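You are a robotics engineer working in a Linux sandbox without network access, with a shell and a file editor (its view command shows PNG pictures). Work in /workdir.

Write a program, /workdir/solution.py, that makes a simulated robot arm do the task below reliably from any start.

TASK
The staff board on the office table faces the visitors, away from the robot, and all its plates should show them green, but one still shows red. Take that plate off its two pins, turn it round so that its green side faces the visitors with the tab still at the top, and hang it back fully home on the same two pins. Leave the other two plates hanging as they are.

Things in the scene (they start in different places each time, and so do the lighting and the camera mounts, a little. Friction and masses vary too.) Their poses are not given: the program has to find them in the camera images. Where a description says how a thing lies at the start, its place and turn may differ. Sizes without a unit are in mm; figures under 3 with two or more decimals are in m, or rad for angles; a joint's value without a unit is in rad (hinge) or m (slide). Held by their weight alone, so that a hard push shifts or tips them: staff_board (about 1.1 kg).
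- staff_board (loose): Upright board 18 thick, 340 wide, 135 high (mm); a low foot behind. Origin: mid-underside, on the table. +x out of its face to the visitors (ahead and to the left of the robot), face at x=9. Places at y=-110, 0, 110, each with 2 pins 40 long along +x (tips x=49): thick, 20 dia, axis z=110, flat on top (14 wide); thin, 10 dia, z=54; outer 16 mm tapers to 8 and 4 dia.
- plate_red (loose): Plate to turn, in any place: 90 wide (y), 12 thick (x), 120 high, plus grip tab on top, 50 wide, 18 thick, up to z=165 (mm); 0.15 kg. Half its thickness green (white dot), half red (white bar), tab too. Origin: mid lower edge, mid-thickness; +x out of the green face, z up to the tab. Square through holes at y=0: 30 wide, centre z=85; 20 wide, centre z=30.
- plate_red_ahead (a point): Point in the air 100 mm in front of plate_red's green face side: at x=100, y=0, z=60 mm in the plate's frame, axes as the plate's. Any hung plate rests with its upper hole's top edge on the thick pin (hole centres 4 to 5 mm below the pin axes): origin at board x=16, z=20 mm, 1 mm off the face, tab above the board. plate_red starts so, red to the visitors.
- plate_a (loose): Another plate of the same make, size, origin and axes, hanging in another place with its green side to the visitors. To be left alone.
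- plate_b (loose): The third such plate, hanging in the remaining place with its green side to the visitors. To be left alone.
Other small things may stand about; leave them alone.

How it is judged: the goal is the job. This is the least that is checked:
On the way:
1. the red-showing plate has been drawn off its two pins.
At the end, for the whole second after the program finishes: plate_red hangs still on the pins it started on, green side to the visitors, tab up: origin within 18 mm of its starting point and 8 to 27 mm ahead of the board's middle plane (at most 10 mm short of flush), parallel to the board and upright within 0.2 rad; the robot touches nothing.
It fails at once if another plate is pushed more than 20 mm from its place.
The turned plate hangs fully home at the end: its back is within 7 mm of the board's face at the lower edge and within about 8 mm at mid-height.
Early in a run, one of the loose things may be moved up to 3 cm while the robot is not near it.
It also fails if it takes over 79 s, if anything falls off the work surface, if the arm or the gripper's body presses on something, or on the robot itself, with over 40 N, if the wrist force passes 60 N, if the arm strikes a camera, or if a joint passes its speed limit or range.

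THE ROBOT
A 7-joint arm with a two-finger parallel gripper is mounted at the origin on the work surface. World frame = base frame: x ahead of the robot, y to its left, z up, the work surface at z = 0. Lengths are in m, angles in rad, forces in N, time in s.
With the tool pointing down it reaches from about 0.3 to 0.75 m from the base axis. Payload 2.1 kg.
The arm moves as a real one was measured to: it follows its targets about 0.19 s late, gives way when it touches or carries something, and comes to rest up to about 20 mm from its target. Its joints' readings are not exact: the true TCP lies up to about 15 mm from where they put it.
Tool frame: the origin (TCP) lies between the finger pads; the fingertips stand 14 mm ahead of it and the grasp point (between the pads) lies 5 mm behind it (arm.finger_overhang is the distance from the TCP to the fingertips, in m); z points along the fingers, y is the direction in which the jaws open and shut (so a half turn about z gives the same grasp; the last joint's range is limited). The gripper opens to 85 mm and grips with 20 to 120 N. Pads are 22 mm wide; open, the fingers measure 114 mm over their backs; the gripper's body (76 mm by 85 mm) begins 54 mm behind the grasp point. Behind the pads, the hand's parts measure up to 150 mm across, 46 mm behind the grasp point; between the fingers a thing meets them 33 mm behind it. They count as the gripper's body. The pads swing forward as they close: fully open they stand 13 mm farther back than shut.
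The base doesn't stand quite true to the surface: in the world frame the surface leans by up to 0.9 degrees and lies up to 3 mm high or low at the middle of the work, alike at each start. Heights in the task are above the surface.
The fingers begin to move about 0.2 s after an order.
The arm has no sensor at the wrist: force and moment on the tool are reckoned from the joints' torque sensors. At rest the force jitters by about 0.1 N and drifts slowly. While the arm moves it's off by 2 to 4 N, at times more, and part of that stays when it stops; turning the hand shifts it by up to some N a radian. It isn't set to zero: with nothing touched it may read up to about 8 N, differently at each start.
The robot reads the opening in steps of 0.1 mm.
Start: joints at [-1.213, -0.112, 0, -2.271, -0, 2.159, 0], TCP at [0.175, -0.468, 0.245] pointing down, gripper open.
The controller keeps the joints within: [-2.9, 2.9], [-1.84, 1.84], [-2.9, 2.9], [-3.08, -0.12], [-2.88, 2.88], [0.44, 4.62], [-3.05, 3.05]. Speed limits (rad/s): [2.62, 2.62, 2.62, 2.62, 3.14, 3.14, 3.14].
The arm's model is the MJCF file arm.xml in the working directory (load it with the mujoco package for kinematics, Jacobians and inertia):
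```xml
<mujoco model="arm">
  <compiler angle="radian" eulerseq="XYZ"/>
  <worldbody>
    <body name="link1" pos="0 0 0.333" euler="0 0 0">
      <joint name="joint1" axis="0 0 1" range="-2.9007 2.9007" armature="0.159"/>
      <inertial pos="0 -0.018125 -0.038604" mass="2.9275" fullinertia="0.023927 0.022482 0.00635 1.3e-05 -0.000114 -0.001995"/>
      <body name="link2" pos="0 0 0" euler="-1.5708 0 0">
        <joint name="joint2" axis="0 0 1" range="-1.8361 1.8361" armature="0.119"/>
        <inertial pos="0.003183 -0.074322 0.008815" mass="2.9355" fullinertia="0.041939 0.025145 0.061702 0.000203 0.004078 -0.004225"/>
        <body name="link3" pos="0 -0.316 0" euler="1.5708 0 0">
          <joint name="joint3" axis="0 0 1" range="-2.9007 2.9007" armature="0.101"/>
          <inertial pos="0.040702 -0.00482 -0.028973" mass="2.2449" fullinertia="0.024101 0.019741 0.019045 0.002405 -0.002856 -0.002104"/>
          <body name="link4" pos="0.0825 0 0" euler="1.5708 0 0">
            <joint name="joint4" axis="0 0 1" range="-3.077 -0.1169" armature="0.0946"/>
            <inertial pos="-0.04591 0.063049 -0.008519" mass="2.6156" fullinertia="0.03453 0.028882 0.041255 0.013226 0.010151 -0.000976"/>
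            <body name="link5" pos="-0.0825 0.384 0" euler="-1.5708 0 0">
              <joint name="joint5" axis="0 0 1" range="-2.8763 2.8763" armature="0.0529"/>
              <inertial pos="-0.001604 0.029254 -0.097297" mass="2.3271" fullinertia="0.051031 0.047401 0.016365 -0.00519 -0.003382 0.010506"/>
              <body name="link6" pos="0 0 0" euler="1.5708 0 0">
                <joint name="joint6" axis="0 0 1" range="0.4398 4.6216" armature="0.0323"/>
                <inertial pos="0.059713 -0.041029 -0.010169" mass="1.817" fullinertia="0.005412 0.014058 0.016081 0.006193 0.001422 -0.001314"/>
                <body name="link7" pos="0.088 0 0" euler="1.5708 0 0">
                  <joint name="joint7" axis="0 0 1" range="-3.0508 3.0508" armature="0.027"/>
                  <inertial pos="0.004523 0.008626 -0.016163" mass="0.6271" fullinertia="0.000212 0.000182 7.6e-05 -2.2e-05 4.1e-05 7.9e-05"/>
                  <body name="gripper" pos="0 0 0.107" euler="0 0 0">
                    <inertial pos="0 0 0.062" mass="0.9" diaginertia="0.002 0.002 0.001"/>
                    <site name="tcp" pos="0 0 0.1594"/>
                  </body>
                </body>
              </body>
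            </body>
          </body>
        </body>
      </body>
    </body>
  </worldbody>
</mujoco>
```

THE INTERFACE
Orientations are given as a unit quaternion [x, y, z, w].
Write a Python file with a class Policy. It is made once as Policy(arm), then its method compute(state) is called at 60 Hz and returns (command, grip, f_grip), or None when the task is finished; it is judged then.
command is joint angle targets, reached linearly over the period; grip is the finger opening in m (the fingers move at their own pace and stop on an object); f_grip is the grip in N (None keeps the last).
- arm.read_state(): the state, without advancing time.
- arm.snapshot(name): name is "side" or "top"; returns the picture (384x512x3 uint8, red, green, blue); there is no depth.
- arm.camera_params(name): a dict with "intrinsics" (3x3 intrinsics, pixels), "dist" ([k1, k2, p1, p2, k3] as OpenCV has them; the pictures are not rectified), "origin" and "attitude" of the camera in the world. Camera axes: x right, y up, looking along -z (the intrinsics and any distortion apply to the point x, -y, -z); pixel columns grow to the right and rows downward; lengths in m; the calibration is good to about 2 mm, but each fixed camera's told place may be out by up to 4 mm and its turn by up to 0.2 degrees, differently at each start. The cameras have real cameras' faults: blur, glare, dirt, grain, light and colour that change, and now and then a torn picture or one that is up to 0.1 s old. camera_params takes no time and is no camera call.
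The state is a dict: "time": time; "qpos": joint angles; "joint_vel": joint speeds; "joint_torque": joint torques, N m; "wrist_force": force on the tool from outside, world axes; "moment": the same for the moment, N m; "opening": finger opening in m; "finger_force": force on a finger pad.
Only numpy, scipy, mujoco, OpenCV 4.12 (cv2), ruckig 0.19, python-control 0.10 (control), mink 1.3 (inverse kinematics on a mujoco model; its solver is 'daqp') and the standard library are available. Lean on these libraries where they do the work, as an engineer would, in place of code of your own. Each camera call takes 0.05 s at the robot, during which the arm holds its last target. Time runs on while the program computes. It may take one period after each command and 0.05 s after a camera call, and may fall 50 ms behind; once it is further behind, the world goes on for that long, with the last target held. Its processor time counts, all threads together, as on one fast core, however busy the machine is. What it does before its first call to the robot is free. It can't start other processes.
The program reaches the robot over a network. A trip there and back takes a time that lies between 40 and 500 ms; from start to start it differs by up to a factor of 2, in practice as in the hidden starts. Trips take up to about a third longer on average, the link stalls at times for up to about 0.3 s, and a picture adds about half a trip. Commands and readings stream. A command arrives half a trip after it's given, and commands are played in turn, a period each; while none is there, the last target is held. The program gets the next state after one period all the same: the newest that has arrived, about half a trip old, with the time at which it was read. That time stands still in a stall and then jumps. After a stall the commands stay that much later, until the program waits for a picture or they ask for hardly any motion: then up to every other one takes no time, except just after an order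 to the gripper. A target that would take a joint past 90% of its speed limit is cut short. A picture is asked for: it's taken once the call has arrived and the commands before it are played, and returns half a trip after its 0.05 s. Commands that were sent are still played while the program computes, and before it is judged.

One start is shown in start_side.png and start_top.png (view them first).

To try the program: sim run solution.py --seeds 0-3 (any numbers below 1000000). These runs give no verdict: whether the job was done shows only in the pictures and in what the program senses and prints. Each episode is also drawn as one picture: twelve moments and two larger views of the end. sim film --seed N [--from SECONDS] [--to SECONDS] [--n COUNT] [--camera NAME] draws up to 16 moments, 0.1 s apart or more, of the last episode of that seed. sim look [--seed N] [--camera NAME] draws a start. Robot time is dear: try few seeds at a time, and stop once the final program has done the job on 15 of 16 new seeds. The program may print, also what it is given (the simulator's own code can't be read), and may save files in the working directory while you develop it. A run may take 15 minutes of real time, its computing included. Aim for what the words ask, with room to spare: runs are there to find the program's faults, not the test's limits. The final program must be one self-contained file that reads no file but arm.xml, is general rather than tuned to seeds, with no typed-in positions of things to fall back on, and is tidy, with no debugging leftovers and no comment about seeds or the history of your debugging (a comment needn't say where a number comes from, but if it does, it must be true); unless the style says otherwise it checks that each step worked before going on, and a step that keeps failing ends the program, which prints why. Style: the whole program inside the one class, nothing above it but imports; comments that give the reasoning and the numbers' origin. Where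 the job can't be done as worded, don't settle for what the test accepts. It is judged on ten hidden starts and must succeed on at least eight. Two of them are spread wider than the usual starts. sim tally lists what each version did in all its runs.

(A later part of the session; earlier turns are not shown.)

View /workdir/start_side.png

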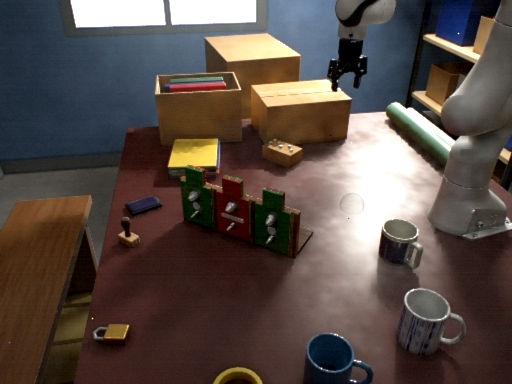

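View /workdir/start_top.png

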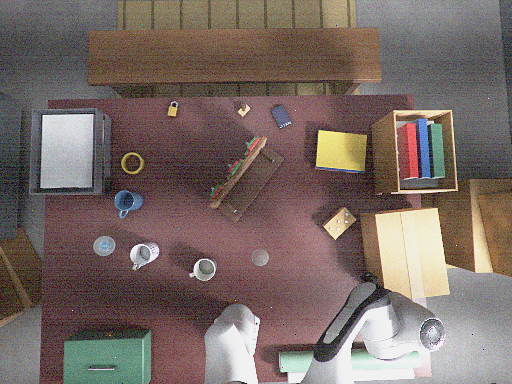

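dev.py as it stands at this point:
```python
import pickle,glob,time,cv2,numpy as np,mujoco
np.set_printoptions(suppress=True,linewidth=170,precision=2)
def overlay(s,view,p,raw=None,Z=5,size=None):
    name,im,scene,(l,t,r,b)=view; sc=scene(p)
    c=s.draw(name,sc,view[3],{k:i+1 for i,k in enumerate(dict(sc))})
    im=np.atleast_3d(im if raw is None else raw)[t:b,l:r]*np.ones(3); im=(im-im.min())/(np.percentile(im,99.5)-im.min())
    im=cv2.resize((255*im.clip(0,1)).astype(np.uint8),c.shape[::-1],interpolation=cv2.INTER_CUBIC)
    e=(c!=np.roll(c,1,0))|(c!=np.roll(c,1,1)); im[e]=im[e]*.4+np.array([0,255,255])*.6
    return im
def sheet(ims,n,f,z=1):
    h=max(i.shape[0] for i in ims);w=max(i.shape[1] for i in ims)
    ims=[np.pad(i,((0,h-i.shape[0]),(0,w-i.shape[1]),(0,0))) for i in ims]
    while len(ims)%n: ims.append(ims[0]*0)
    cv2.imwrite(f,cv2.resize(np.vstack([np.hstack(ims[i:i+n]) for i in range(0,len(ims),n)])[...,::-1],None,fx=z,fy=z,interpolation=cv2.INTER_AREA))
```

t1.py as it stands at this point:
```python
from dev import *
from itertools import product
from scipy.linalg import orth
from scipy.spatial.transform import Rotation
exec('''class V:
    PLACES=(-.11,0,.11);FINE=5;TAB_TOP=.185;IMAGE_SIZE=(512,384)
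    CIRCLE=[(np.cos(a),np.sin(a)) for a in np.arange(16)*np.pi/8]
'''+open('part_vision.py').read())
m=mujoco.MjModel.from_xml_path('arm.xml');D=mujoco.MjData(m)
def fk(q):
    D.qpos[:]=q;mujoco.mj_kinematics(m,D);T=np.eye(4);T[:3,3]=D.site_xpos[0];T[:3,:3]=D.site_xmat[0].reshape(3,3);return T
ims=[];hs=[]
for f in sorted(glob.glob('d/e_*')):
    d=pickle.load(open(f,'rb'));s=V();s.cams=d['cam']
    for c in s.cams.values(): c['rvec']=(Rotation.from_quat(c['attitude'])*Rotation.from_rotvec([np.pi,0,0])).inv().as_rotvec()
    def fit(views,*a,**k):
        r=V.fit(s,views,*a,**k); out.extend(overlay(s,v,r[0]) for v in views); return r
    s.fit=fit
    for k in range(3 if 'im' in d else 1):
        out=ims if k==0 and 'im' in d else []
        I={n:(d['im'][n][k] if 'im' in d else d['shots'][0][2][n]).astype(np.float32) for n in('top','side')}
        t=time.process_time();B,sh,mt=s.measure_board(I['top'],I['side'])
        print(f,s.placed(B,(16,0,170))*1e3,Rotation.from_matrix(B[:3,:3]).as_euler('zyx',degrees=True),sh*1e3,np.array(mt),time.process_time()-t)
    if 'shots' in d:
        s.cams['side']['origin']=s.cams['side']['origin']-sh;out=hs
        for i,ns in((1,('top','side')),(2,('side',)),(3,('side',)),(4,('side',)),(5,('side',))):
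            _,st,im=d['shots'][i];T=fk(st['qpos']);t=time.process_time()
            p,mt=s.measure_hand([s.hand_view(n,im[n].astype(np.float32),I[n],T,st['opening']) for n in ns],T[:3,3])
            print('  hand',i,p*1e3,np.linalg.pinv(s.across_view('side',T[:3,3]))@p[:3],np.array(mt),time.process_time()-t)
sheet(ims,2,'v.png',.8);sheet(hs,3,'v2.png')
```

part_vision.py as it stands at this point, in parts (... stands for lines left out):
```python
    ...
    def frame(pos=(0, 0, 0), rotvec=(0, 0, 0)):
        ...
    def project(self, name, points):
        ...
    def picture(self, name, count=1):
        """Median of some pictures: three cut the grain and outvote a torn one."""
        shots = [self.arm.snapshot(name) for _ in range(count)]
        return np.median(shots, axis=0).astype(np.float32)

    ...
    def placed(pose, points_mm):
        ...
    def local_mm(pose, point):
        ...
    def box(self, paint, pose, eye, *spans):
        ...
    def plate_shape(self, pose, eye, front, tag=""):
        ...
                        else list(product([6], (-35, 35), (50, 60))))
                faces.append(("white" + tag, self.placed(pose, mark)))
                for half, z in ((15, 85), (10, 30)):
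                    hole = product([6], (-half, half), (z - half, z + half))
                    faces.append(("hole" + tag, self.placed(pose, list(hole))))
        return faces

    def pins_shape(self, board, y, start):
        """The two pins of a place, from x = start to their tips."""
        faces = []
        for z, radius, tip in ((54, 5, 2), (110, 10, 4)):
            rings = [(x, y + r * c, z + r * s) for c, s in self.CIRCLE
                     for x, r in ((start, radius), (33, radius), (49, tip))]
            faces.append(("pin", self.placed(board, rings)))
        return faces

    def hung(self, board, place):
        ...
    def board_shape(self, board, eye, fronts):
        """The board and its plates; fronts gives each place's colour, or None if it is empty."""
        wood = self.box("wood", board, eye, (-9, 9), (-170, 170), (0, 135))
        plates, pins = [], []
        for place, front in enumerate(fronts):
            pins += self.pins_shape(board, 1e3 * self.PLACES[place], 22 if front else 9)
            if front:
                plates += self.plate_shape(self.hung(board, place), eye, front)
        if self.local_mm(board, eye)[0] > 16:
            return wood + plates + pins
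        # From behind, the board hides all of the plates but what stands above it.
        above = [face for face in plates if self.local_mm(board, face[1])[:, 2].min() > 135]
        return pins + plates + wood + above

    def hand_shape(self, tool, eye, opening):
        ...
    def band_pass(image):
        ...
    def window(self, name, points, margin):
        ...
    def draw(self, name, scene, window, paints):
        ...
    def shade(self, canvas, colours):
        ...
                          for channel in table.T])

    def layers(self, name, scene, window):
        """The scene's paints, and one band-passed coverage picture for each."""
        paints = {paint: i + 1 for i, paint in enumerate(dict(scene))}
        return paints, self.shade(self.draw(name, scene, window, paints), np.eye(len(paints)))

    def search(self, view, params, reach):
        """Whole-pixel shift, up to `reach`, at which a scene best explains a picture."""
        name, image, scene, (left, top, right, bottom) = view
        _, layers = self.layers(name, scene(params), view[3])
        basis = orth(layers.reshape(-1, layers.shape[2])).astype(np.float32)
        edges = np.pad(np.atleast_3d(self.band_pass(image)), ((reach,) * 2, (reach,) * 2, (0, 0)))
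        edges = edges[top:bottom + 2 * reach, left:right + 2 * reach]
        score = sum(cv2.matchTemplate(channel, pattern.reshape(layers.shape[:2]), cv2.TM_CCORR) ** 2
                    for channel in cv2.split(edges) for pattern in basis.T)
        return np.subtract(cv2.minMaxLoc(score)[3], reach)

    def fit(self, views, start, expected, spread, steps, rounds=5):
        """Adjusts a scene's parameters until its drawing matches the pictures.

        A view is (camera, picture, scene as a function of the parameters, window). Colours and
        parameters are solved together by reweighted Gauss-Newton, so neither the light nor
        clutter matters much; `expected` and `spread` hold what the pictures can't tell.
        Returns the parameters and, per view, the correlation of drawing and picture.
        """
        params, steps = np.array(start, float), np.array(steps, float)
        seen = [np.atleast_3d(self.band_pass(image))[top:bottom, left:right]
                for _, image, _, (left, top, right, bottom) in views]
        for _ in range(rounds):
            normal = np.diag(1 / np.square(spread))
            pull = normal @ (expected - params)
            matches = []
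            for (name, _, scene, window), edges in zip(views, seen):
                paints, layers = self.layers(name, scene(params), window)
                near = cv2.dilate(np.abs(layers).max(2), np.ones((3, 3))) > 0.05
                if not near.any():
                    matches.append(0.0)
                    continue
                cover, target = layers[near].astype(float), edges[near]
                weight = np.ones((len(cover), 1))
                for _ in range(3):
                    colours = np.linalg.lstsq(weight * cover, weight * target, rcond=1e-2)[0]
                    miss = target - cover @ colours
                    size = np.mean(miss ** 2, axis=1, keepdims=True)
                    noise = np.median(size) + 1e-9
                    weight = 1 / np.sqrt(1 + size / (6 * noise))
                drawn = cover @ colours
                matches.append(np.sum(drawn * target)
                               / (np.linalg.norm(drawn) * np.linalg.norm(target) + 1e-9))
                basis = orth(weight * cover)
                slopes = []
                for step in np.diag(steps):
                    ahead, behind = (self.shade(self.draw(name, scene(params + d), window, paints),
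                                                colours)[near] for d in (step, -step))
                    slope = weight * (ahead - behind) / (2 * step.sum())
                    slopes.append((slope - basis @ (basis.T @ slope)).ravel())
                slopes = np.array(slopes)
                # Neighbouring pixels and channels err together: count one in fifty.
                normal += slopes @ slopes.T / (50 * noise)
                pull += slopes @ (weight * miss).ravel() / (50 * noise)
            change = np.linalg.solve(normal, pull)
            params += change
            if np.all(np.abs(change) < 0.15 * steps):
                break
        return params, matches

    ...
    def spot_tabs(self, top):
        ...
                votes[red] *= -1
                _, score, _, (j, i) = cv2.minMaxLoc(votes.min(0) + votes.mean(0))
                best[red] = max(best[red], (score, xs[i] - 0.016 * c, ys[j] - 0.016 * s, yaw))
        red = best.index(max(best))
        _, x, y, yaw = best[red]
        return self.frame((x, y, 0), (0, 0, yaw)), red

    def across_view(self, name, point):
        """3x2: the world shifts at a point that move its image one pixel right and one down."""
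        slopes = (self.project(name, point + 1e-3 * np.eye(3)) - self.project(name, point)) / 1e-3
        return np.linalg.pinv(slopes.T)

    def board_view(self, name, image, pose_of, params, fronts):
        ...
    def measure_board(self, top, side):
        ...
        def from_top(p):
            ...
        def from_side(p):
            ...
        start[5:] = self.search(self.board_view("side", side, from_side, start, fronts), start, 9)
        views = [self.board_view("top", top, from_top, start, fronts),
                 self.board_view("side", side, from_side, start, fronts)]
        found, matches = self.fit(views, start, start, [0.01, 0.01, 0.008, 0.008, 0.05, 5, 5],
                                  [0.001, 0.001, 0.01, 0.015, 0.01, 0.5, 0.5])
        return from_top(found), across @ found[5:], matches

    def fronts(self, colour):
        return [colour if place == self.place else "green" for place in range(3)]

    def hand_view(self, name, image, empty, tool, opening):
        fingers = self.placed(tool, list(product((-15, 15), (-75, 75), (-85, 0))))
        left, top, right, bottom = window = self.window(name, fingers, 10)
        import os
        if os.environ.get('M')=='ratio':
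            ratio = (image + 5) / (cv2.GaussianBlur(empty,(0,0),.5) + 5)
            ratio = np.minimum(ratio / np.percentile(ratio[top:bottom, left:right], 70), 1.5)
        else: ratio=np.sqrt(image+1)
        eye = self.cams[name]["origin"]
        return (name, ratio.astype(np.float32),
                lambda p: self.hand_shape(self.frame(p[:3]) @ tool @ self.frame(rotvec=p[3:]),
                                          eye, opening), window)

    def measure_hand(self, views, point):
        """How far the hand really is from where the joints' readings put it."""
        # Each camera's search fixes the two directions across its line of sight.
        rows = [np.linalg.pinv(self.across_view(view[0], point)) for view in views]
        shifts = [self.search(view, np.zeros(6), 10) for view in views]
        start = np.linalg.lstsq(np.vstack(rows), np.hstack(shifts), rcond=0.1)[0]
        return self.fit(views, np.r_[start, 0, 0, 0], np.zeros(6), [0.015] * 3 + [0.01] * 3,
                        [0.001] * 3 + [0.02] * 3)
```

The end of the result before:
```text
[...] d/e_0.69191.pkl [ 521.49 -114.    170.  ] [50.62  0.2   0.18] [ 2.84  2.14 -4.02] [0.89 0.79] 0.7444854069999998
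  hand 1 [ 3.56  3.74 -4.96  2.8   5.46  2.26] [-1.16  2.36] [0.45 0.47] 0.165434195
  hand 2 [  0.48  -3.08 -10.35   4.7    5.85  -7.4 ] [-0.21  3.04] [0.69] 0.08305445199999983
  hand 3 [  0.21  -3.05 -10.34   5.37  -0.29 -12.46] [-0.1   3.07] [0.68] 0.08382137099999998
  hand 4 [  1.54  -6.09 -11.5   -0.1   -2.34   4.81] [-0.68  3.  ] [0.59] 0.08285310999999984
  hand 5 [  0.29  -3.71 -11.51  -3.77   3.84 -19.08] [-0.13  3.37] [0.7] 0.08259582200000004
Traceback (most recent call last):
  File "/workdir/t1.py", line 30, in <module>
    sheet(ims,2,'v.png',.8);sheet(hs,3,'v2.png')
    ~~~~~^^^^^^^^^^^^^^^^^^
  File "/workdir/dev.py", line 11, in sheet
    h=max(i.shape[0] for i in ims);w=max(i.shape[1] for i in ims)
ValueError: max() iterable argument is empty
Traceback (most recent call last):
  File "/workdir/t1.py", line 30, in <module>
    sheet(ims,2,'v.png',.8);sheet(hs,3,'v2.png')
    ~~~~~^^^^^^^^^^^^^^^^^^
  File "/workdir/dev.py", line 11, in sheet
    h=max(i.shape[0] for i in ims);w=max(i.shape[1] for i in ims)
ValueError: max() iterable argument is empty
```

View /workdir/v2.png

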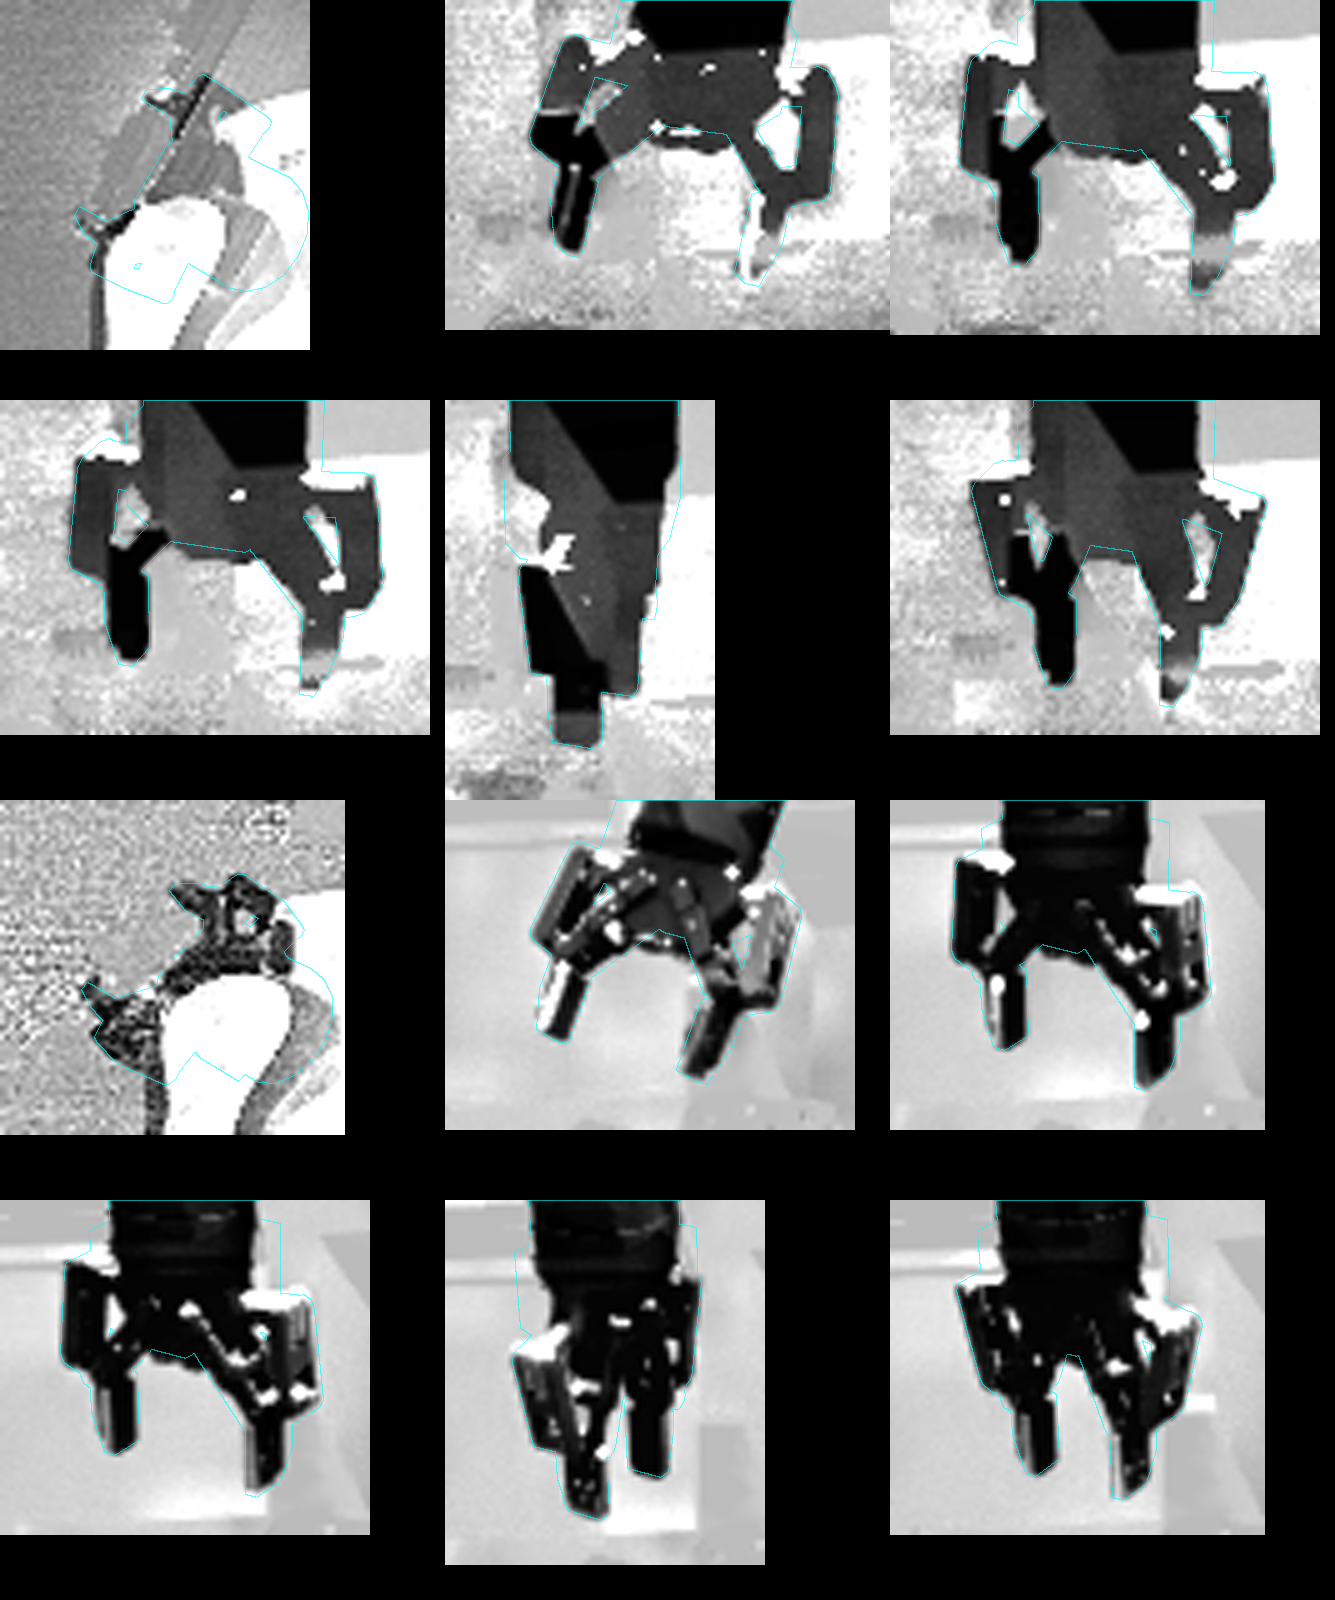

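```bash
cd /workdir; python - <<'E'
v=open('part_vision.py').read()
v=v[:v.index('    def across_view')]
a=v.index('    def search');b=v.index('    def fit')
v=v[:a]+'''    def search(self, view, params, reach, dark=False):
        """Whole-pixel shift, up to `reach`, at which a scene best explains a picture.

        The colours are free, unless the scene is known to be a dark outline.
        """
        name, image, scene, (left, top, right, bottom) = view
        _, layers = self.layers(name, scene(params), view[3])
        edges = np.pad(self.band_pass(image), ((reach, reach), (reach, reach), (0, 0)))
        edges = edges[top:bottom + 2 * reach, left:right + 2 * reach]
        if dark:
            score = -cv2.matchTemplate(np.tanh(edges.mean(2) / 0.3), layers.sum(2), cv2.TM_CCORR)
        else:
            basis = orth(layers.reshape(-1, layers.shape[2]), 1e-2).T.reshape(-1, *layers.shape[:2])
            score = sum(cv2.matchTemplate(channel, pattern, cv2.TM_CCORR) ** 2
                        for channel in cv2.split(edges) for pattern in basis)
        return np.subtract(cv2.minMaxLoc(score)[3], reach)

'''+v[b:]
v=v.replace("np.atleast_3d(self.band_pass(image))","self.band_pass(image)")
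v=v.replace('''        shots = [self.arm.snapshot(name) for _ in range(count)]
        return np.median(shots, axis=0).astype(np.float32)
''','''        image = np.median([self.arm.snapshot(name) for _ in range(count)], 0).astype(np.float32)
        self.state = self.arm.read_state()
        # The square root lifts the dark parts: the side camera's pictures can be nearly black.
        return np.sqrt(image + 1)
''')
head='''from itertools import product

import cv2
import mink
import mujoco
import numpy as np
import ruckig
from scipy.linalg import orth
from scipy.spatial.transform import Rotation


class Policy:
    """Turns the staff board's red plate round and hangs it back.

    The hand comes from above and grips the tab across its 50 mm width. That centres the plate
    on the last joint's axis, so that after a half turn its holes line up with the pins again,
    and it leaves the plate's face in view of the side camera.

    Cameras and joint readings are each out by more than the 5 mm of play round the pins. So
    board, hand and plate are all measured in the same cameras, by matching drawings of them to
    the pictures, and only their places relative to each other are relied on.

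    The job is a generator that yields once per control period. A step that keeps failing
    raises Stop, which ends the program with the reason.
    """

    class Stop(Exception):
        """A step has failed for good."""

    PERIOD = 1 / 60
    TRIES = 3

    # From the task, in m. Plate positions are (out, sideways, up) from where it hangs home.
    PLACES = (-0.110, 0.0, 0.110)
    TAB_TOP = 0.185         # above the table
    TAB_WIDTH = 0.050
    OPEN = 0.085
    LIFT = 0.0045           # centres the holes on the pins
    PIN_TIPS = 0.039        # this far out, the plate's back passes the pins' tips

    CLEAR = PIN_TIPS + 0.010
    TURN_AT = (0.065, 0, 0.135)   # the lower edge swings above the board and the table's clutter
    GRASP_HEIGHT = 0.143    # of the TCP on the plate: the fingertips stay 10 mm off its shoulders
    HOVER = 0.055           # above the grasp: the open fingertips are 30 mm over the tab
    GRIP_FORCE = 50
    PRESS = 0.004           # aim this far past home: about 2 N, too little to slide the board

    # The arm's controller acts as joint springs plus a Cartesian spring at the flange, against
    # dry friction and a weight that it doesn't carry. These values match logged free moves.
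    JOINT_SPRING = np.diag([40, 30, 50, 25, 35, 25, 10])
    JOINT_DAMPER = np.diag([4, 6, 5, 5, 3, 2, 1])
    FLANGE_SPRING = np.diag([400, 400, 400, 15, 15, 15])
    FLANGE_DAMPER = np.diag([37, 37, 37, 2, 2, 2])
    FRICTION = np.array([0.75, 1.08, 0.68, 0.81, 0.78, 0.58, 0.35])   # N m
    UNCARRIED = 4.05        # N
    PLATE_WEIGHT = 0.15 * 9.81

    IMAGE_SIZE = (512, 384)
    FINE = 5                # drawings are oversampled by this much
    CIRCLE = [(np.cos(a), np.sin(a)) for a in np.arange(16) * np.pi / 8]

    def __init__(self, arm):
        self.arm = arm
        cv2.setNumThreads(1)
        self.model = mujoco.MjModel.from_xml_path("arm.xml")
        self.kinematics = mink.Configuration(self.model)
        self.reach = mink.FrameTask("tcp", "site", position_cost=1.0, orientation_cost=0.3)
        # The margin leaves room for the lead that the commands get over the path.
        self.limits = [mink.ConfigurationLimit(self.model, min_distance_from_limits=0.06)]

        self.cams = {name: dict(arm.camera_params(name)) for name in ("side", "top")}
        for cam in self.cams.values():
            # OpenCV's camera axes are the given ones, turned half round x.
            optical = Rotation.from_quat(cam["attitude"]) * Rotation.from_rotvec([np.pi, 0, 0])
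            cam["rvec"] = optical.inv().as_rotvec()

        self.state = arm.read_state()
        self.q = np.array(self.state["qpos"])     # where the joints should be now
        self.q_before = self.q.copy()
        self.sliding = np.zeros(7)                # -1..1: which way each joint last moved
        self.load = 0.0                           # weight in the hand
        self.grip = self.OPEN
        self.tool_error = np.zeros(3)             # seen TCP minus the TCP of the joint readings
        self.board = None                         # pose of the board
        self.place = None                         # index of the red plate's place
        self.held = None                          # pose of the plate in the tool frame
        self.job = self.run()

    def compute(self, state):
        self.state = state
        try:
            next(self.job)
        except StopIteration:
            return None
        except self.Stop as reason:
            print(f"Stopped at {state['time']:.1f} s: {reason}")
            return None
        return self.command(), self.grip, self.GRIP_FORCE

    # ------------------------------------------------------------------ the job

    def run(self):
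        yield
        out_of_view = self.q.copy()
        self.find_board()
        q_hover, half_turn = self.plan_posture()
        yield from self.find_hand(q_hover)
        yield from self.grasp("red")
        yield from self.draw_off()
        yield from self.turn(half_turn)
        yield from self.thread()
        for _ in range(self.TRIES):
            yield from self.seat()
            q_hover = self.q.copy()
            out_of_view[6] = self.q[6]
            yield from self.swing(out_of_view)
            gap = self.inspect()
            if gap < 0.004:
                print(f"Done: the plate hangs green side out, {1e3 * gap:.1f} mm off the board.")
                return
            # Another push takes up to about 18 s of the 79 s allowed.
            if self.state["time"] > 60:
                break
            yield from self.swing(q_hover)
            yield from self.grasp("green", out=gap - 0.001)
        raise self.Stop(f"the plate hangs {1e3 * gap:.1f} mm off the board")

    def find_board(self):
        for _ in range(self.TRIES):
            board, side_error, matches = self.measure_board(self.picture("top", 3),
                                                            self.picture("side"))
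            if min(matches) > 0.5:
                self.board = board
                self.cams["side"]["origin"] = self.cams["side"]["origin"] - side_error
                return
        raise self.Stop("no board with one red plate is to be seen")

    def plan_posture(self):
        """Joints to hover over the tab with, and the half turn that the last joint has room for."""
        home = self.at()
        bearing = np.arctan2(home[1, 3], home[0, 3])
        half_turn = np.copysign(np.pi, np.arctan2(home[1, 0], home[0, 0]) - bearing)
        turned = self.frame(rotvec=(0, 0, np.pi))
        # If the last joint's range falls short, the elbow makes up for it by leaning aside.
        for elbow in (0, 0.6, -0.6, 1.2, -1.2):
            q = np.array([bearing - elbow, 0.1, elbow, -2.1, 0, 2.2, 0.8 * half_turn])
            for position in (self.TURN_AT, (0, 0, 0), (0, 0, self.HOVER)):
                goal = self.grasp_pose(*position) @ turned
                q = self.solve(goal, q, 60)
                if not np.allclose(self.tool(q), goal, atol=5e-4):
                    break
            else:
                q[6] -= half_turn
                return q, half_turn
        raise self.Stop("the red plate is out of reach")

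    def find_hand(self, q_hover):
        """Shows the hand to both cameras to learn the error of the joints' readings."""
        for attempt in range(self.TRIES):
            # From above, the wrist hides the fingers unless they are tipped outwards. A retry
            # shows them against another background.
            spot = self.grasp_pose(0.09 + 0.03 * attempt, 0, 0.09)[:3, 3]
            shown = (self.frame(spot, (0, 0, np.arctan2(spot[1], spot[0])))
                     @ self.frame(rotvec=(0, -0.9, 0)) @ self.frame(rotvec=(np.pi, 0, 0)))
            yield from self.swing(self.solve(shown, q_hover, 60))
            views = [self.hand_view("top", self.picture("top", 3))]
            yield from self.swing(q_hover)
            side = self.picture("side", 3 if attempt else 1)
            views.append(self.hand_view("side", side))
            error, matches = self.measure_hand(views)
            # The task allows 15 mm for the readings and 8 mm for a camera.
            if min(matches) > 0.25 and np.linalg.norm(error) < 0.025:
                self.tool_error = error
                return
        raise self.Stop("the hand can't be made out in the pictures")

    def grasp(self, colour, out=0.0):
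        """Grips the tab of the plate, which hangs `out` from home, starting from above it."""
        turned = self.frame(rotvec=(0, 0, np.pi if colour == "green" else 0))
        for _ in range(self.TRIES):
            # The board may have been moved while the arm was away.
            self.follow_board(colour)
            yield from self.move(self.grasp_pose(out, 0, self.HOVER - 0.015) @ turned, rest=False)
            yield from self.move(self.grasp_pose(out, 0, 0) @ turned, 0.06)
            yield from self.close_fingers()
            if self.holding():
                self.held = np.linalg.inv(self.tool()) @ self.at(out)
                # The fingers can have shifted and rolled the plate, but only in its own plane.
                self.follow_plate(colour, [0.0003, 0.003, 0.0005, 0.015, 0.002, 0.002])
                return
            yield from self.open_fingers()
            yield from self.move(self.grasp_pose(out, 0, self.HOVER) @ turned)
        raise self.Stop("the fingers keep missing the tab")

    def draw_off(self):
        """Lifts the plate free of the pins, so that it doesn't drag the board, and takes it off."""
        self.load = self.PLATE_WEIGHT
        yield from self.carry((0.002, 0, self.LIFT), 0.02)
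        if not (yield from self.carry((self.CLEAR, 0, self.LIFT), 0.03, guarded=True)):
            raise self.Stop("the plate is caught on its pins")

    def turn(self, half_turn):
        yield from self.carry(self.TURN_AT, rest=False)
        yield from self.swing(self.q + half_turn * np.eye(7)[6], rest=False)
        # From here on, the plate's frame has its green side along +x.
        self.held = self.held @ self.frame(rotvec=(0, 0, np.pi))
        yield from self.carry((self.CLEAR + 0.006, 0, self.LIFT))

    def thread(self):
        """Lines the holes up with the pins by sight, and slides the plate most of the way on."""
        for _ in range(self.TRIES):
            # The half turn doubles the error of how far off centre, and how tilted, it is held.
            self.follow_plate("green", [0.004, 0.003, 0.0007, 0.015, 0.01, 0.003])
            yield from self.carry((self.PIN_TIPS + 0.005, 0, self.LIFT), 0.03)
            self.follow_plate("green", [0.002, 0.002, 0.0005, 0.008, 0.005, 0.002])
            # It stops just past the tips first: had it missed, the push is still slight there.
            if ((yield from self.carry((self.PIN_TIPS - 0.009, 0, self.LIFT), 0.02, guarded=True))
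                    and (yield from self.carry((0.008, 0, self.LIFT), 0.02, guarded=True))):
                self.follow_plate("green", [0.002, 0.002, 0.0005, 0.008, 0.005, 0.002])
                return
            yield from self.carry((self.CLEAR + 0.006, 0, self.LIFT), 0.03)
        raise self.Stop("the plate won't go onto its pins")

    def seat(self):
        """Presses the plate lightly home, sets it down on the thick pin and lets go."""
        yield from self.carry((-self.PRESS, 0, 0.002), 0.015, rest=False)
        self.load = 0.0
        yield from self.carry((-0.002, 0, -0.0005), 0.015)
        yield from self.open_fingers()
        yield from self.move(self.frame((0, 0, self.HOVER + 0.03)) @ self.tool(self.q), rest=False)

    # ------------------------------------------------------------------- motion

    def at(self, *position):
        """Pose of the plate at (out, sideways, up) from home, with the board's axes."""
        return self.hung(self.board, self.place) @ self.frame((position + (0, 0, 0))[:3])

    def grasp_pose(self, *position):
        """Tool pose, pointing down with the jaws along the board, for a plate at a position."""
        return self.at(*position) @ self.frame((0, 0, self.GRASP_HEIGHT), (np.pi, 0, 0))

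    def tool(self, q=None):
        """True tool pose for some joint readings, by default the latest."""
        self.kinematics.update(self.state["qpos"] if q is None else q)
        pose = self.kinematics.get_transform_frame_to_world("tcp", "site").as_matrix()
        return self.frame(self.tool_error) @ pose

    def solve(self, pose, q, steps):
        """Joints near q that give a true tool pose."""
        self.reach.set_target(mink.SE3.from_matrix(self.frame(-self.tool_error) @ pose))
        self.kinematics.update(q)
        for _ in range(steps):
            step = mink.solve_ik(self.kinematics, [self.reach], 1.0, "daqp", damping=1e-4,
                                 limits=self.limits)
            self.kinematics.integrate_inplace(step, 0.2 / max(0.2, np.abs(step).max()))
            if np.abs(step).max() < 1e-5:
                break
        return self.kinematics.q

    def command(self):
        """Targets that lead the path by the stretch the springs need to make the arm follow it.

        Nothing is integrated, so the arm stays as soft as it is, and the link's delay can't
        make it swing.
        """
        step, self.q_before = self.q - self.q_before, self.q.copy()
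        self.sliding = np.clip(self.sliding + np.clip(step / 2e-4, -0.4, 0.4), -1, 1)
        self.kinematics.update(self.q)
        jac = np.zeros((6, 7))
        mujoco.mj_jacBody(self.model, self.kinematics.data, jac[:3], jac[3:],
                          self.model.body("gripper").id)
        torque = (self.FRICTION * self.sliding + jac[2] * (self.UNCARRIED + self.load)
                  + (self.JOINT_DAMPER + jac.T @ self.FLANGE_DAMPER @ jac) @ step / self.PERIOD)
        lead = np.linalg.solve(self.JOINT_SPRING + jac.T @ self.FLANGE_SPRING @ jac, torque)
        low, high = self.model.jnt_range.T
        return np.clip(self.q + lead, low + 0.02, high - 0.02)

    def ramp(self, cruise):
        """Smooth progress from 0 to 1, a value per period, that takes `cruise` s at top speed."""
        cruise = max(cruise, 0.05)
        wanted, path = ruckig.InputParameter(1), ruckig.Trajectory(1)
        wanted.current_position, wanted.target_position = [0.0], [cruise]
        wanted.max_velocity, wanted.max_acceleration, wanted.max_jerk = [1.0], [2.2], [12.0]
        ruckig.Ruckig(1).calculate(wanted, path)
        times = np.linspace(0, path.duration, int(path.duration / self.PERIOD) + 2)[1:]
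        return [path.at_time(time)[0][0] / cruise for time in times]

    def pause(self, seconds):
        for _ in range(round(seconds / self.PERIOD)):
            yield

    def come_to_rest(self):
        """Waits out the link's delay, then until fresh readings show the joints still."""
        yield from self.pause(0.4)
        for _ in range(12):
            before = self.state
            yield from self.pause(0.12)
            elapsed = self.state["time"] - before["time"]
            if np.abs(self.state["qpos"] - before["qpos"]).max() < 0.004 * elapsed:
                return

    def swing(self, goal, rest=True):
        """Joint move through free space, at no more than 60% of the speed limits."""
        start = self.q
        for share in self.ramp(np.max(np.abs(goal - start) / [0.9, 0.8, 0.9, 0.9, 1.4, 1.2, 1.8])):
            self.q = start + share * (goal - start)
            yield
        if rest:
            yield from self.come_to_rest()

    def move(self, goal, speed=0.12, rest=True, guarded=False):
        """Straight tool move. A guarded one halts when resisted and says whether it got there."""
        start = self.tool(self.q)
        shift = goal[:3, 3] - start[:3, 3]
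        twist = Rotation.from_matrix(start[:3, :3].T @ goal[:3, :3]).as_rotvec()
        length = np.linalg.norm(shift) + 1e-9
        untouched, resistance = self.state["wrist_force"], 0.0
        for share in self.ramp(max(length / speed, np.linalg.norm(twist) / 0.3)):
            pose = self.frame(share * shift) @ start @ self.frame(rotvec=share * twist)
            self.q = self.solve(pose, self.q, 3)
            yield
            # The force reading is off by up to 4 N while the arm moves.
            push = (untouched - self.state["wrist_force"]) @ shift / length
            resistance += 0.15 * (push - resistance)
            if guarded and resistance > 5:
                return False
        if rest:
            yield from self.come_to_rest()
        # The soft arm also shows a light block, by falling short.
        return (goal - self.tool())[:3, 3] @ shift / length < 0.004

    def carry(self, position, speed=0.12, **how):
        """Moves the held plate to a position, upright and parallel to the board."""
        arrived = yield from self.move(self.at(*position) @ np.linalg.inv(self.held), speed, **how)
        if not self.holding():
            raise self.Stop("the plate has slipped from the fingers")
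        return arrived

    def holding(self):
        return abs(self.state["opening"] - self.TAB_WIDTH) < 0.005

    def close_fingers(self):
        """Closes slowly over the last stretch, so as not to knock the plate along its pin."""
        for self.grip in np.linspace(self.TAB_WIDTH + 0.014, self.TAB_WIDTH - 0.004, 55):
            yield
        self.grip = 0.0
        yield from self.pause(0.9)

    def open_fingers(self):
        self.grip = self.OPEN
        for _ in self.pause(3):
            yield
            if self.state["opening"] > self.OPEN - 0.01:
                return
        raise self.Stop("the fingers don't open")

'''
tail='''    def fronts(self, colour):
        return [colour if place == self.place else "green" for place in range(3)]

    def image_slopes(self, name, point):
        """2x3: pixels that a point's image moves per m along the world axes."""
        return (self.project(name, point + 1e-3 * np.eye(3)) - self.project(name, point)).T / 1e-3

    def board_window(self, name, board):
        return self.window(name, self.placed(board, list(product((-9, 60), (-170, 170), (0, 185)))), 8)

    def board_view(self, name, image, pose_of, params, colour):
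        eye = self.cams[name]["origin"]
        return (name, image, lambda p: self.board_shape(pose_of(p), eye, self.fronts(colour)),
                self.board_window(name, pose_of(params)))

    def measure_board(self, top, side):
        """The board's pose in the top camera, and the shift with which the side camera sees it."""
        rough, self.place = self.spot_tabs(top)
        across = np.linalg.pinv(self.image_slopes("side", self.placed(rough, (16, 0, 100))))

        # Parameters: x, y, lean (2), turn, and the side camera's error in pixels (2). The board
        # leans about its tabs, whose place the top camera has already told.
        def from_top(p):
            return rough @ self.frame((p[0], p[1], 0.16), p[2:5]) @ self.frame((0, 0, -0.16))

        def from_side(p):
            return self.frame(across @ p[5:]) @ from_top(p)

        start = np.zeros(7)
        start[5:] = self.search(self.board_view("side", side, from_side, start, "red"), start, 9)
        views = [self.board_view("top", top, from_top, start, "red"),
                 self.board_view("side", side, from_side, start, "red")]
        found, matches = self.fit(views, start, start, [0.01, 0.01, 0.008, 0.008, 0.05, 5, 5],
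                                  [0.001, 0.001, 0.01, 0.015, 0.01, 0.5, 0.5])
        return from_top(found), across @ found[5:], matches

    def follow_board(self, colour):
        """Updates the board's place on the table from the side camera, which the arm doesn't block."""
        known = self.board

        def slid(p):
            return known @ self.frame((p[0], p[1], 0), (0, 0, p[2]))

        slopes = self.image_slopes("side", self.placed(known, (16, 0, 100))) @ known[:3, :2]
        for _ in range(self.TRIES):
            side, start = self.picture("side"), np.zeros(3)
            # 18 pixels cover the 3 cm by which it may have been moved.
            shift = self.search(self.board_view("side", side, slid, start, colour), start, 18)
            start[:2] = np.linalg.solve(slopes, shift)
            found, (match,) = self.fit([self.board_view("side", side, slid, start, colour)], start,
                                       start, [0.02, 0.02, 0.1], [0.0015, 0.001, 0.015], rounds=12)
            if match > 0.5:
                self.board = slid(found)
                return
        raise self.Stop("the board is no longer to be seen")

    def hand_view(self, name, image):
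        tool, opening, eye = self.tool(), self.state["opening"], self.cams[name]["origin"]
        fingers = self.placed(tool, list(product((-15, 15), (-75, 75), (-80, 0))))
        return (name, image, lambda p: self.hand_shape(self.frame(p) @ tool, eye, opening),
                self.window(name, fingers, 8))

    def measure_hand(self, views):
        """How far the hand is from where the joints' readings put it."""
        # Each camera's search fixes the two directions across its line of sight.
        slopes = [self.image_slopes(view[0], self.tool()[:3, 3]) for view in views]
        shifts = [self.search(view, np.zeros(3), 8, dark=True) for view in views]
        start = np.linalg.lstsq(np.vstack(slopes), np.hstack(shifts), rcond=None)[0]
        return self.fit(views, start, start, [0.015] * 3, [0.001] * 3, rounds=8)

    def measure_plate(self, images, pose, colour, spread, gripped):
        """Poses of the board and of the plate, which is expected at `pose`, and the worst match.

        `spread` says how far the plate may be off: in m along, and rad about, its axes at the tab.
        """
        known, tool, opening = self.board, self.tool(), self.state["opening"]
        pins_from = self.local_mm(known, self.placed(pose, (6, 0, 60)))[0]

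        def poses(p):
            return (known @ self.frame((p[6], p[7], 0), (0, 0, p[8])),
                    pose @ self.frame(p[:3] + (0, 0, self.GRASP_HEIGHT), p[3:6])
                    @ self.frame((0, 0, -self.GRASP_HEIGHT)))

        def view(name):
            eye = self.cams[name]["origin"]

            def scene(p):
                board, plate = poses(p)
                faces = self.board_shape(board, eye, self.fronts(colour), plate)
                if gripped:
                    hand = self.hand_shape(plate @ np.linalg.inv(pose) @ tool, eye, opening)
                    faces = hand[:7] + faces + hand[7:]
                return faces

            return name, images[name], scene, self.board_window(name, known)

        found, matches = self.fit([view(name) for name in images], np.zeros(9), np.zeros(9),
                                  spread + [0.002, 0.002, 0.01],
                                  [0.0015, 0.001, 0.001, 0.015, 0.02, 0.04, 0.0015, 0.001, 0.015])
        return *poses(found), min(matches)

    def follow_plate(self, colour, spread):
        """Updates the plate's pose in the hand, and the board's, from the side camera."""
        for _ in range(self.TRIES):
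            images = {"side": self.picture("side")}
            board, plate, match = self.measure_plate(images, self.tool() @ self.held, colour,
                                                     spread, gripped=True)
            if match > 0.45:
                self.board, self.held = board, np.linalg.inv(self.tool()) @ plate
                return
        raise self.Stop("the plate is not to be seen in the hand")

    def inspect(self):
        """Checks that the plate hangs green side out, and returns its gap to the board's face."""
        for _ in range(self.TRIES):
            images = {name: self.picture(name) for name in self.cams}
            # On its pin the plate can only slide, not rise or tilt.
            board, plate, match = self.measure_plate(
                images, self.at(), "green", [0.01, 0.005, 0.0005, 0.01, 0.01, 0.03], gripped=False)
            if match > 0.5:
                self.board = board
                return 1e-3 * (self.local_mm(board, self.placed(plate, (-6, 0, 60)))[0] - 9)
        raise self.Stop("the plate is not to be seen hanging green side out")
'''.replace("        pins_from = self.local_mm(known, self.placed(pose, (6, 0, 60)))[0]\n","")
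a=v.index('    def pins_shape');b=v.index('        if self.local_mm(board, eye)[0] > 16')
v=v[:a]+'''    def pins_shape(self, board, place, start):
        """The two pins of a place, from x = start to their tips."""
        faces = []
        for z, radius, tip in ((54, 5, 2), (110, 10, 4)):
            xs = start, max(start, 33), 49
            rings = [(x, 1e3 * self.PLACES[place] + r * c, z + r * s) for x, r
                     in zip(xs, np.interp(xs, (33, 49), (radius, tip))) for c, s in self.CIRCLE[::2]]
            faces.append(("pin", self.placed(board, rings)))
        return faces

    def hung(self, board, place):
        """Pose of a plate that hangs home in a place, with the board's axes."""
        return board @ self.frame((0.016, self.PLACES[place], 0.020))

    def board_shape(self, board, eye, fronts, plate=None):
        """The board with plates of these colours; the plate to turn may have a pose of its own."""
        wood = self.box("wood", board, eye, (-9, 9), (-170, 170), (0, 135))
        plates, pins = [], []
        for place in sorted(range(3), key=lambda place: place == self.place):
            loose = place == self.place and plate is not None
            pose = plate if loose else self.hung(board, place)
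            # Out in the open or in the hand's shade, it is lit differently from the others.
            plates += self.plate_shape(pose, eye, fronts[place], "loose" if loose else "")
            face = self.local_mm(board, self.placed(pose, (6, 0, 60)))[0]
            if face < 49:
                pins += self.pins_shape(board, place, face)
'''+v[b:]
open('solution.py','w').write(head+v+tail)
E
cat > wrap.py <<'E'

import pickle, time as _t
_P=Policy
np.set_printoptions(suppress=True,linewidth=170,precision=1)
class _Arm:
    def __init__(s,a,o): s.a=a; s.o=o
    def __getattr__(s,k): return getattr(s.a,k)
class Policy(_P):
    def __init__(s,arm):
        s.log=[];s.calls=[];super().__init__(arm)
    def snap(s): 
        import copy
        return copy.deepcopy({k:getattr(s,k) for k in('cams','state','tool_error','board','place','held')})
    def rel(s,A,B):
        D=np.linalg.inv(A)@B; return np.r_[D[:3,3],Rotation.from_matrix(D[:3,:3]).as_rotvec()]*1e3
    def say(s,*a): print('%.1f'%s.state['time'],*a)
    def come_to_rest(s):
        yield from super().come_to_rest()
        R=s.board[:3,:3];a,b=s.tool(s.q),s.tool()
        s.say('rest err',(b-a)[:3,3]@R*1e3,Rotation.from_matrix(b[:3,:3]@a[:3,:3].T).as_rotvec()@R*1e3,'F',s.state['wrist_force']@R,'op %.1f'%(s.state['opening']*1e3))
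    def measure_board(s,*a):
        s.calls.append(('board',s.snap(),a));r=super().measure_board(*a);s.b0=r[0];s.say('board',s.place,s.rel(np.eye(4),r[0]),r[1]*1e3,np.array(r[2])*100);return r
    def hand_view(s,*a):
        s.calls.append(('hand',s.snap(),a));return super().hand_view(*a)
    def measure_hand(s,*a):
        r=super().measure_hand(*a);s.say('hand',r[0]*1e3,np.array(r[1])*100);return r
    def follow_board(s,*a):
        r=super().follow_board(*a);s.say('follow',s.rel(s.b0,s.board));s.b0=s.board;return r
    def measure_plate(s,*a,**k):
        s.calls.append(('plate',s.snap(),a,k));t=_t.process_time();r=super().measure_plate(*a,**k)
        G=s.frame((0,0,.06))
        s.say('plate',s.rel(s.hung(r[0],s.place)@G,r[1]@G),'innov',s.rel(a[1]@G,r[1]@G),'board',s.rel(s.b0,r[0])[[0,1,5]],np.array(r[2])*100,'cpu %.2f'%(_t.process_time()-t));return r
    def compute(s,st):
        r=super().compute(st)
        if r is None: 
            k='%.5f'%s.arm.camera_params('side')['origin'][0];print('KEY',k)
            pickle.dump(dict(log=s.log,calls=s.calls,end=s.snap()),open('d/r_%s.pkl'%k,'wb'))
        else: s.log.append((st,s.q.copy(),r[0],s.sliding.copy(),s.load))
        return r
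E
cat > t2.py <<'E'
from dev import *
from solution import Policy
d=pickle.load(open('d/g_0.69665.pkl','rb'))
class A:
    def camera_params(s,n): return d['cam'][n]
    def read_state(s): return d['st']
def mk(snap={}):
    s=Policy(A()); s.__dict__.update(snap); return s
if __name__=='__main__':
  rng=np.random.default_rng(0);s=mk();q0=s.q.copy();bad=0
  s.come_to_rest=lambda:iter(());s.holding=lambda:True
  for i in range(150):
    b=rng.uniform([.42,-.18,.6],[.70,.22,1.35]) if i>30 else rng.uniform([.42,.15,.55],[.48,.22,.8]); s.board=s.frame((*b[:2],0),(0,0,b[2]));s.place=rng.integers(3) if i>30 else 2;s.q=q0
    try: qh,ht=s.plan_posture()
    except s.Stop: print('unreach',b,s.place);continue
    spot=s.grasp_pose(.09,0,.09)[:3,3];sh=s.frame(spot,(0,0,np.arctan2(spot[1],spot[0])))@s.frame(rotvec=(0,-.9,0))@s.frame(rotvec=(np.pi,0,0))
    Q=[];E=[]
    def go(g):
        for _ in g: Q.append(s.q.copy())
    go(s.swing(s.solve(sh,qh,60)));E.append(abs(s.tool(s.q)-sh).max());go(s.swing(qh));zmin=min(s.tool(q)[2,3] for q in Q);n=len(Q)
    go(s.move(s.grasp_pose()));s.held=np.linalg.inv(s.grasp_pose())@s.at();go(s.carry((.05,0,0),.03));go(s.turn(ht));go(s.carry((0,0,0),.02));E.append(abs(s.tool(s.q)@s.held-s.at()).max())
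    go(s.move(s.frame((0,0,.085))@s.tool(s.q)));v=abs(np.diff(Q[n:],axis=0)).max(0)[:6].max()*60;n=len(Q);go(s.swing(np.r_[q0[:6],s.q[6]]));z2=min(s.tool(q)[2,3] for q in Q[n:])
    if max(E)>1e-3 or v>.7 or min(zmin,z2)<.21 or abs(qh[2])>.4: print(b,s.place,qh,np.array(E)*1e3,round(v,2),round(zmin,3),round(z2,3))
E
python t2.py
```

```text
[0.46 0.17 0.56] 2 [-1.32  0.27  1.93 -2.32 -0.32  2.19  0.25] [0. 0.] 6.6 0.218 0.153
[0.42 0.21 0.78] 2 [-0.16 -0.28  0.83 -2.42  0.26  2.22 -0.28] [0. 0.] 1.76 0.218 0.241
[0.46 0.2  0.69] 2 [ 2.51  0.26 -1.91 -2.31  0.31  2.2  -0.28] [0. 0.] 2.28 0.172 0.158
[0.48 0.21 0.55] 2 [-0.8   0.09  1.44 -2.2  -0.11  2.21  0.15] [0. 0.] 1.64 0.206 0.204
[0.47 0.15 0.73] 2 [ 0.55 -0.14 -0.01 -2.38 -0.    2.24 -0.19] [0. 0.] 0.32 0.206 0.241
[0.43 0.21 0.69] 2 [-1.25  0.33  1.97 -2.35 -0.38  2.18  0.28] [0. 0.] 3.74 0.218 0.143
[0.44 0.18 0.56] 2 [-1.32  0.32  1.98 -2.35 -0.36  2.19  0.33] [0. 0.] 14.95 0.218 0.146
[0.43 0.2  0.71] 2 [-0.41 -0.34  1.05 -2.4   0.36  2.19 -0.32] [0. 0.] 1.06 0.218 0.241
[0.46 0.18 0.8 ] 2 [ 0.61 -0.16 -0.01 -2.4  -0.    2.24 -0.2 ] [0. 0.] 0.33 0.207 0.241
[0.48 0.2  0.71] 2 [ 2.39  0.2  -1.81 -2.27  0.25  2.2  -0.29] [0. 0.] 2.05 0.218 0.174
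[0.46 0.18 0.58] 2 [-1.28  0.26  1.9  -2.3  -0.3   2.2   0.23] [0. 0.] 4.74 0.185 0.157
[0.46 0.19 0.63] 2 [ 2.46  0.24 -1.89 -2.3   0.29  2.2  -0.23] [0. 0.] 2.56 0.179 0.162
[0.45 0.21 0.78] 2 [ 2.6   0.3  -1.96 -2.34  0.34  2.19 -0.37] [0. 0.] 10.75 0.164 0.15
[0.44 0.19 0.63] 2 [-1.29  0.32  1.97 -2.35 -0.36  2.19  0.28] [0. 0.] 16.53 0.218 0.144
[0.46 0.17 0.65] 2 [ 2.53  0.31 -1.97 -2.34  0.35  2.19 -0.32] [0. 0.] 14.82 0.166 0.146
[0.47 0.17 0.71] 2 [ 2.48  0.29 -1.95 -2.33  0.34  2.19 -0.4 ] [0. 0.] 4.21 0.178 0.151
[0.43 0.21 0.75] 2 [-0.39 -0.33  1.05 -2.39  0.35  2.19 -0.32] [0. 0.] 1.12 0.218 0.241
[0.43 0.21 0.56] 2 [-1.19  0.25  1.9  -2.3  -0.29  2.2   0.33] [0. 0.] 2.1 0.218 0.163
[0.44 0.16 0.66] 2 [-0.31 -0.29  0.88 -2.42  0.28  2.21 -0.28] [0. 0.] 1.59 0.218 0.241
[0.47 0.17 0.56] 2 [-1.29  0.25  1.89 -2.3  -0.29  2.2   0.22] [0. 0.] 4.09 0.186 0.159
[0.44 0.16 0.57] 2 [-1.37  0.35  1.99 -2.36 -0.39  2.18  0.3 ] [0. 0.] 1.88 0.218 0.14
[0.45 0.17 0.72] 2 [-0.22 -0.21  0.8  -2.39  0.19  2.23 -0.27] [0. 0.] 2.62 0.218 0.241
[0.43 0.22 0.64] 2 [-1.22  0.28  1.94 -2.32 -0.32  2.19  0.29] [0. 0.] 14.6 0.218 0.152
[0.43 0.19 0.78] 2 [ 0.1  -0.23  0.55 -2.44  0.15  2.23 -0.23] [0. 0.] 2.92 0.217 0.241
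[0.45 0.22 0.67] 2 [-1.18  0.25  1.89 -2.3  -0.3   2.2   0.22] [0. 0.] 4.27 0.186 0.159
[0.45 0.19 0.8 ] 2 [ 0.4  -0.16  0.24 -2.4   0.05  2.24 -0.2 ] [0. 0.] 7.74 0.209 0.241
[0.48 0.18 0.74] 2 [ 0.64 -0.09 -0.05 -2.32 -0.01  2.23 -0.15] [0. 0.] 8.02 0.206 0.241
[0.45 0.19 0.75] 2 [-0.31 -0.24  0.92 -2.38  0.24  2.22 -0.3 ] [0. 0.] 2.17 0.218 0.241
[0.44 0.2  0.73] 2 [ 2.6   0.32 -1.98 -2.35  0.36  2.19 -0.34] [0. 0.] 14.98 0.16 0.146
[0.48 0.16 0.73] 2 [ 0.56 -0.12 -0.01 -2.36 -0.    2.24 -0.19] [0. 0.] 0.32 0.206 0.241
[0.48 0.22 0.55] 2 [-0.56  0.08  1.22 -2.18 -0.09  2.2   0.15] [0. 0.] 1.78 0.208 0.217
unreach [0.69 0.18 1.22] 0
unreach [ 0.68 -0.16  1.15] 0
[0.43 0.11 0.61] 1 [ 0.27 -0.2  -0.01 -2.45 -0.    2.24 -0.35] [0. 0.] 0.33 0.208 0.241
unreach [ 0.66 -0.15  0.86] 0
[0.54 0.21 1.02] 2 [ 0.55  0.02 -0.01 -2.19  0.    2.21 -0.47] [0. 0.] 0.3 0.206 0.241
[0.49 0.18 0.77] 0 [ 0.18  0.17  0.   -2.   -0.    2.17 -0.58] [0. 0.] 0.29 0.206 0.241
unreach [ 0.66 -0.12  0.9 ] 0
[0.43 0.15 0.91] 2 [ 0.58 -0.31 -0.01 -2.55 -0.    2.24 -0.34] [0. 0.] 0.35 0.208 0.241
unreach [ 0.65 -0.18  0.87] 0
[ 0.53 -0.01  0.97] 0 [-0.12  0.29  0.04 -1.82 -0.01  2.11 -1.05] [0. 0.] 0.28 0.209 0.241
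[0.69 0.13 0.83] 2 [ 0.34  0.38 -0.   -1.69  0.    2.07 -0.5 ] [0. 0.] 0.32 0.209 0.241
unreach [0.66 0.17 0.98] 0
[0.52 0.22 0.84] 0 [ 0.25  0.29  0.   -1.83 -0.    2.11 -0.59] [0. 0.] 0.29 0.209 0.241
unreach [0.67 0.14 1.1 ] 0
[0.58 0.05 0.75] 2 [ 0.28  0.02 -0.01 -2.19  0.    2.21 -0.47] [0. 0.] 0.3 0.206 0.241
[0.57 0.03 0.67] 1 [ 0.07  0.15  0.   -2.02 -0.    2.17 -0.6 ] [0. 0.] 0.29 0.205 0.241
[0.69 0.06 0.84] 2 [ 0.22  0.32  0.01 -1.78 -0.    2.1  -0.62] [0. 0.] 0.29 0.21 0.241
[0.59 0.2  0.65] 1 [ 0.36  0.32 -0.02 -1.78  0.01  2.1  -0.32] [0. 0.] 0.3 0.208 0.241
[0.44 0.11 0.67] 0 [ 0.07 -0.02 -0.   -2.24 -0.    2.22 -0.6 ] [0. 0.] 0.3 0.207 0.241
[0.63 0.19 0.7 ] 1 [ 0.31  0.44 -0.01 -1.6   0.01  2.04 -0.4 ] [0. 0.] 0.37 0.209 0.241
unreach [ 0.64 -0.14  1.03] 0
unreach [0.65 0.02 1.34] 0
unreach [ 0.68 -0.15  1.23] 0
unreach [0.62 0.14 1.2 ] 0
[0.51 0.14 0.77] 1 [ 0.29  0.04 -0.01 -2.16  0.    2.2  -0.49] [0. 0.] 0.29 0.206 0.241
[0.54 0.04 0.68] 1 [ 0.08  0.07 -0.   -2.13  0.    2.2  -0.6 ] [0. 0.] 0.29 0.203 0.241
unreach [0.69 0.16 0.92] 0
unreach [0.68 0.01 1.25] 0
[0.67 0.05 0.63] 2 [ 0.25  0.32 -0.01 -1.79  0.    2.1  -0.39] [0. 0.] 0.3 0.208 0.241
[0.65 0.22 0.86] 1 [ 0.34  0.51 -0.   -1.49  0.    2.   -0.53] [0. 0.] 0.47 0.209 0.241
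[0.56 0.18 0.66] 1 [ 0.34  0.2  -0.01 -1.95  0.    2.15 -0.35] [0. 0.] 0.29 0.207 0.241
[0.48 0.02 0.62] 1 [ 0.08 -0.11 -0.01 -2.34 -0.    2.23 -0.55] [0. 0.] 0.32 0.209 0.241
unreach [0.67 0.14 1.02] 0
unreach [0.7  0.19 0.71] 1
unreach [0.62 0.18 0.86] 0
[0.49 0.15 1.04] 2 [ 0.51 -0.21 -0.01 -2.45 -0.    2.24 -0.54] [0. 0.] 0.33 0.21 0.241
unreach [0.63 0.08 1.14] 0
[0.52 0.03 0.92] 0 [-0.07  0.25  0.03 -1.88 -0.01  2.13 -0.96] [0. 0.] 0.28 0.208 0.241
unreach [0.66 0.15 0.89] 0
[0.55 0.15 1.11] 1 [ 0.27  0.15  0.01 -2.02 -0.    2.17 -0.82] [0. 0.] 0.29 0.195 0.241
unreach [ 0.7  -0.07  1.22] 0
[0.52 0.03 0.77] 1 [ 0.08  0.02  0.   -2.19 -0.    2.21 -0.69] [0. 0.] 0.3 0.205 0.241
[0.61 0.12 0.68] 1 [ 0.22  0.31 -0.01 -1.8   0.    2.11 -0.47] [0. 0.] 0.3 0.209 0.241
[0.58 0.11 0.99] 2 [ 0.36  0.02 -0.   -2.19  0.    2.21 -0.63] [0. 0.] 0.3 0.205 0.241
unreach [0.62 0.16 1.11] 0
[0.64 0.06 0.74] 1 [ 0.11  0.37  0.01 -1.7  -0.    2.07 -0.63] [0. 0.] 0.3 0.21 0.241
unreach [0.64 0.15 0.9 ] 0
[ 0.59 -0.04  0.83] 1 [-0.07  0.2   0.02 -1.95 -0.    2.15 -0.88] [0. 0.] 0.28 0.202 0.241
[0.58 0.21 0.92] 1 [ 0.37  0.29  0.   -1.82 -0.    2.11 -0.55] [0. 0.] 0.29 0.209 0.241
```

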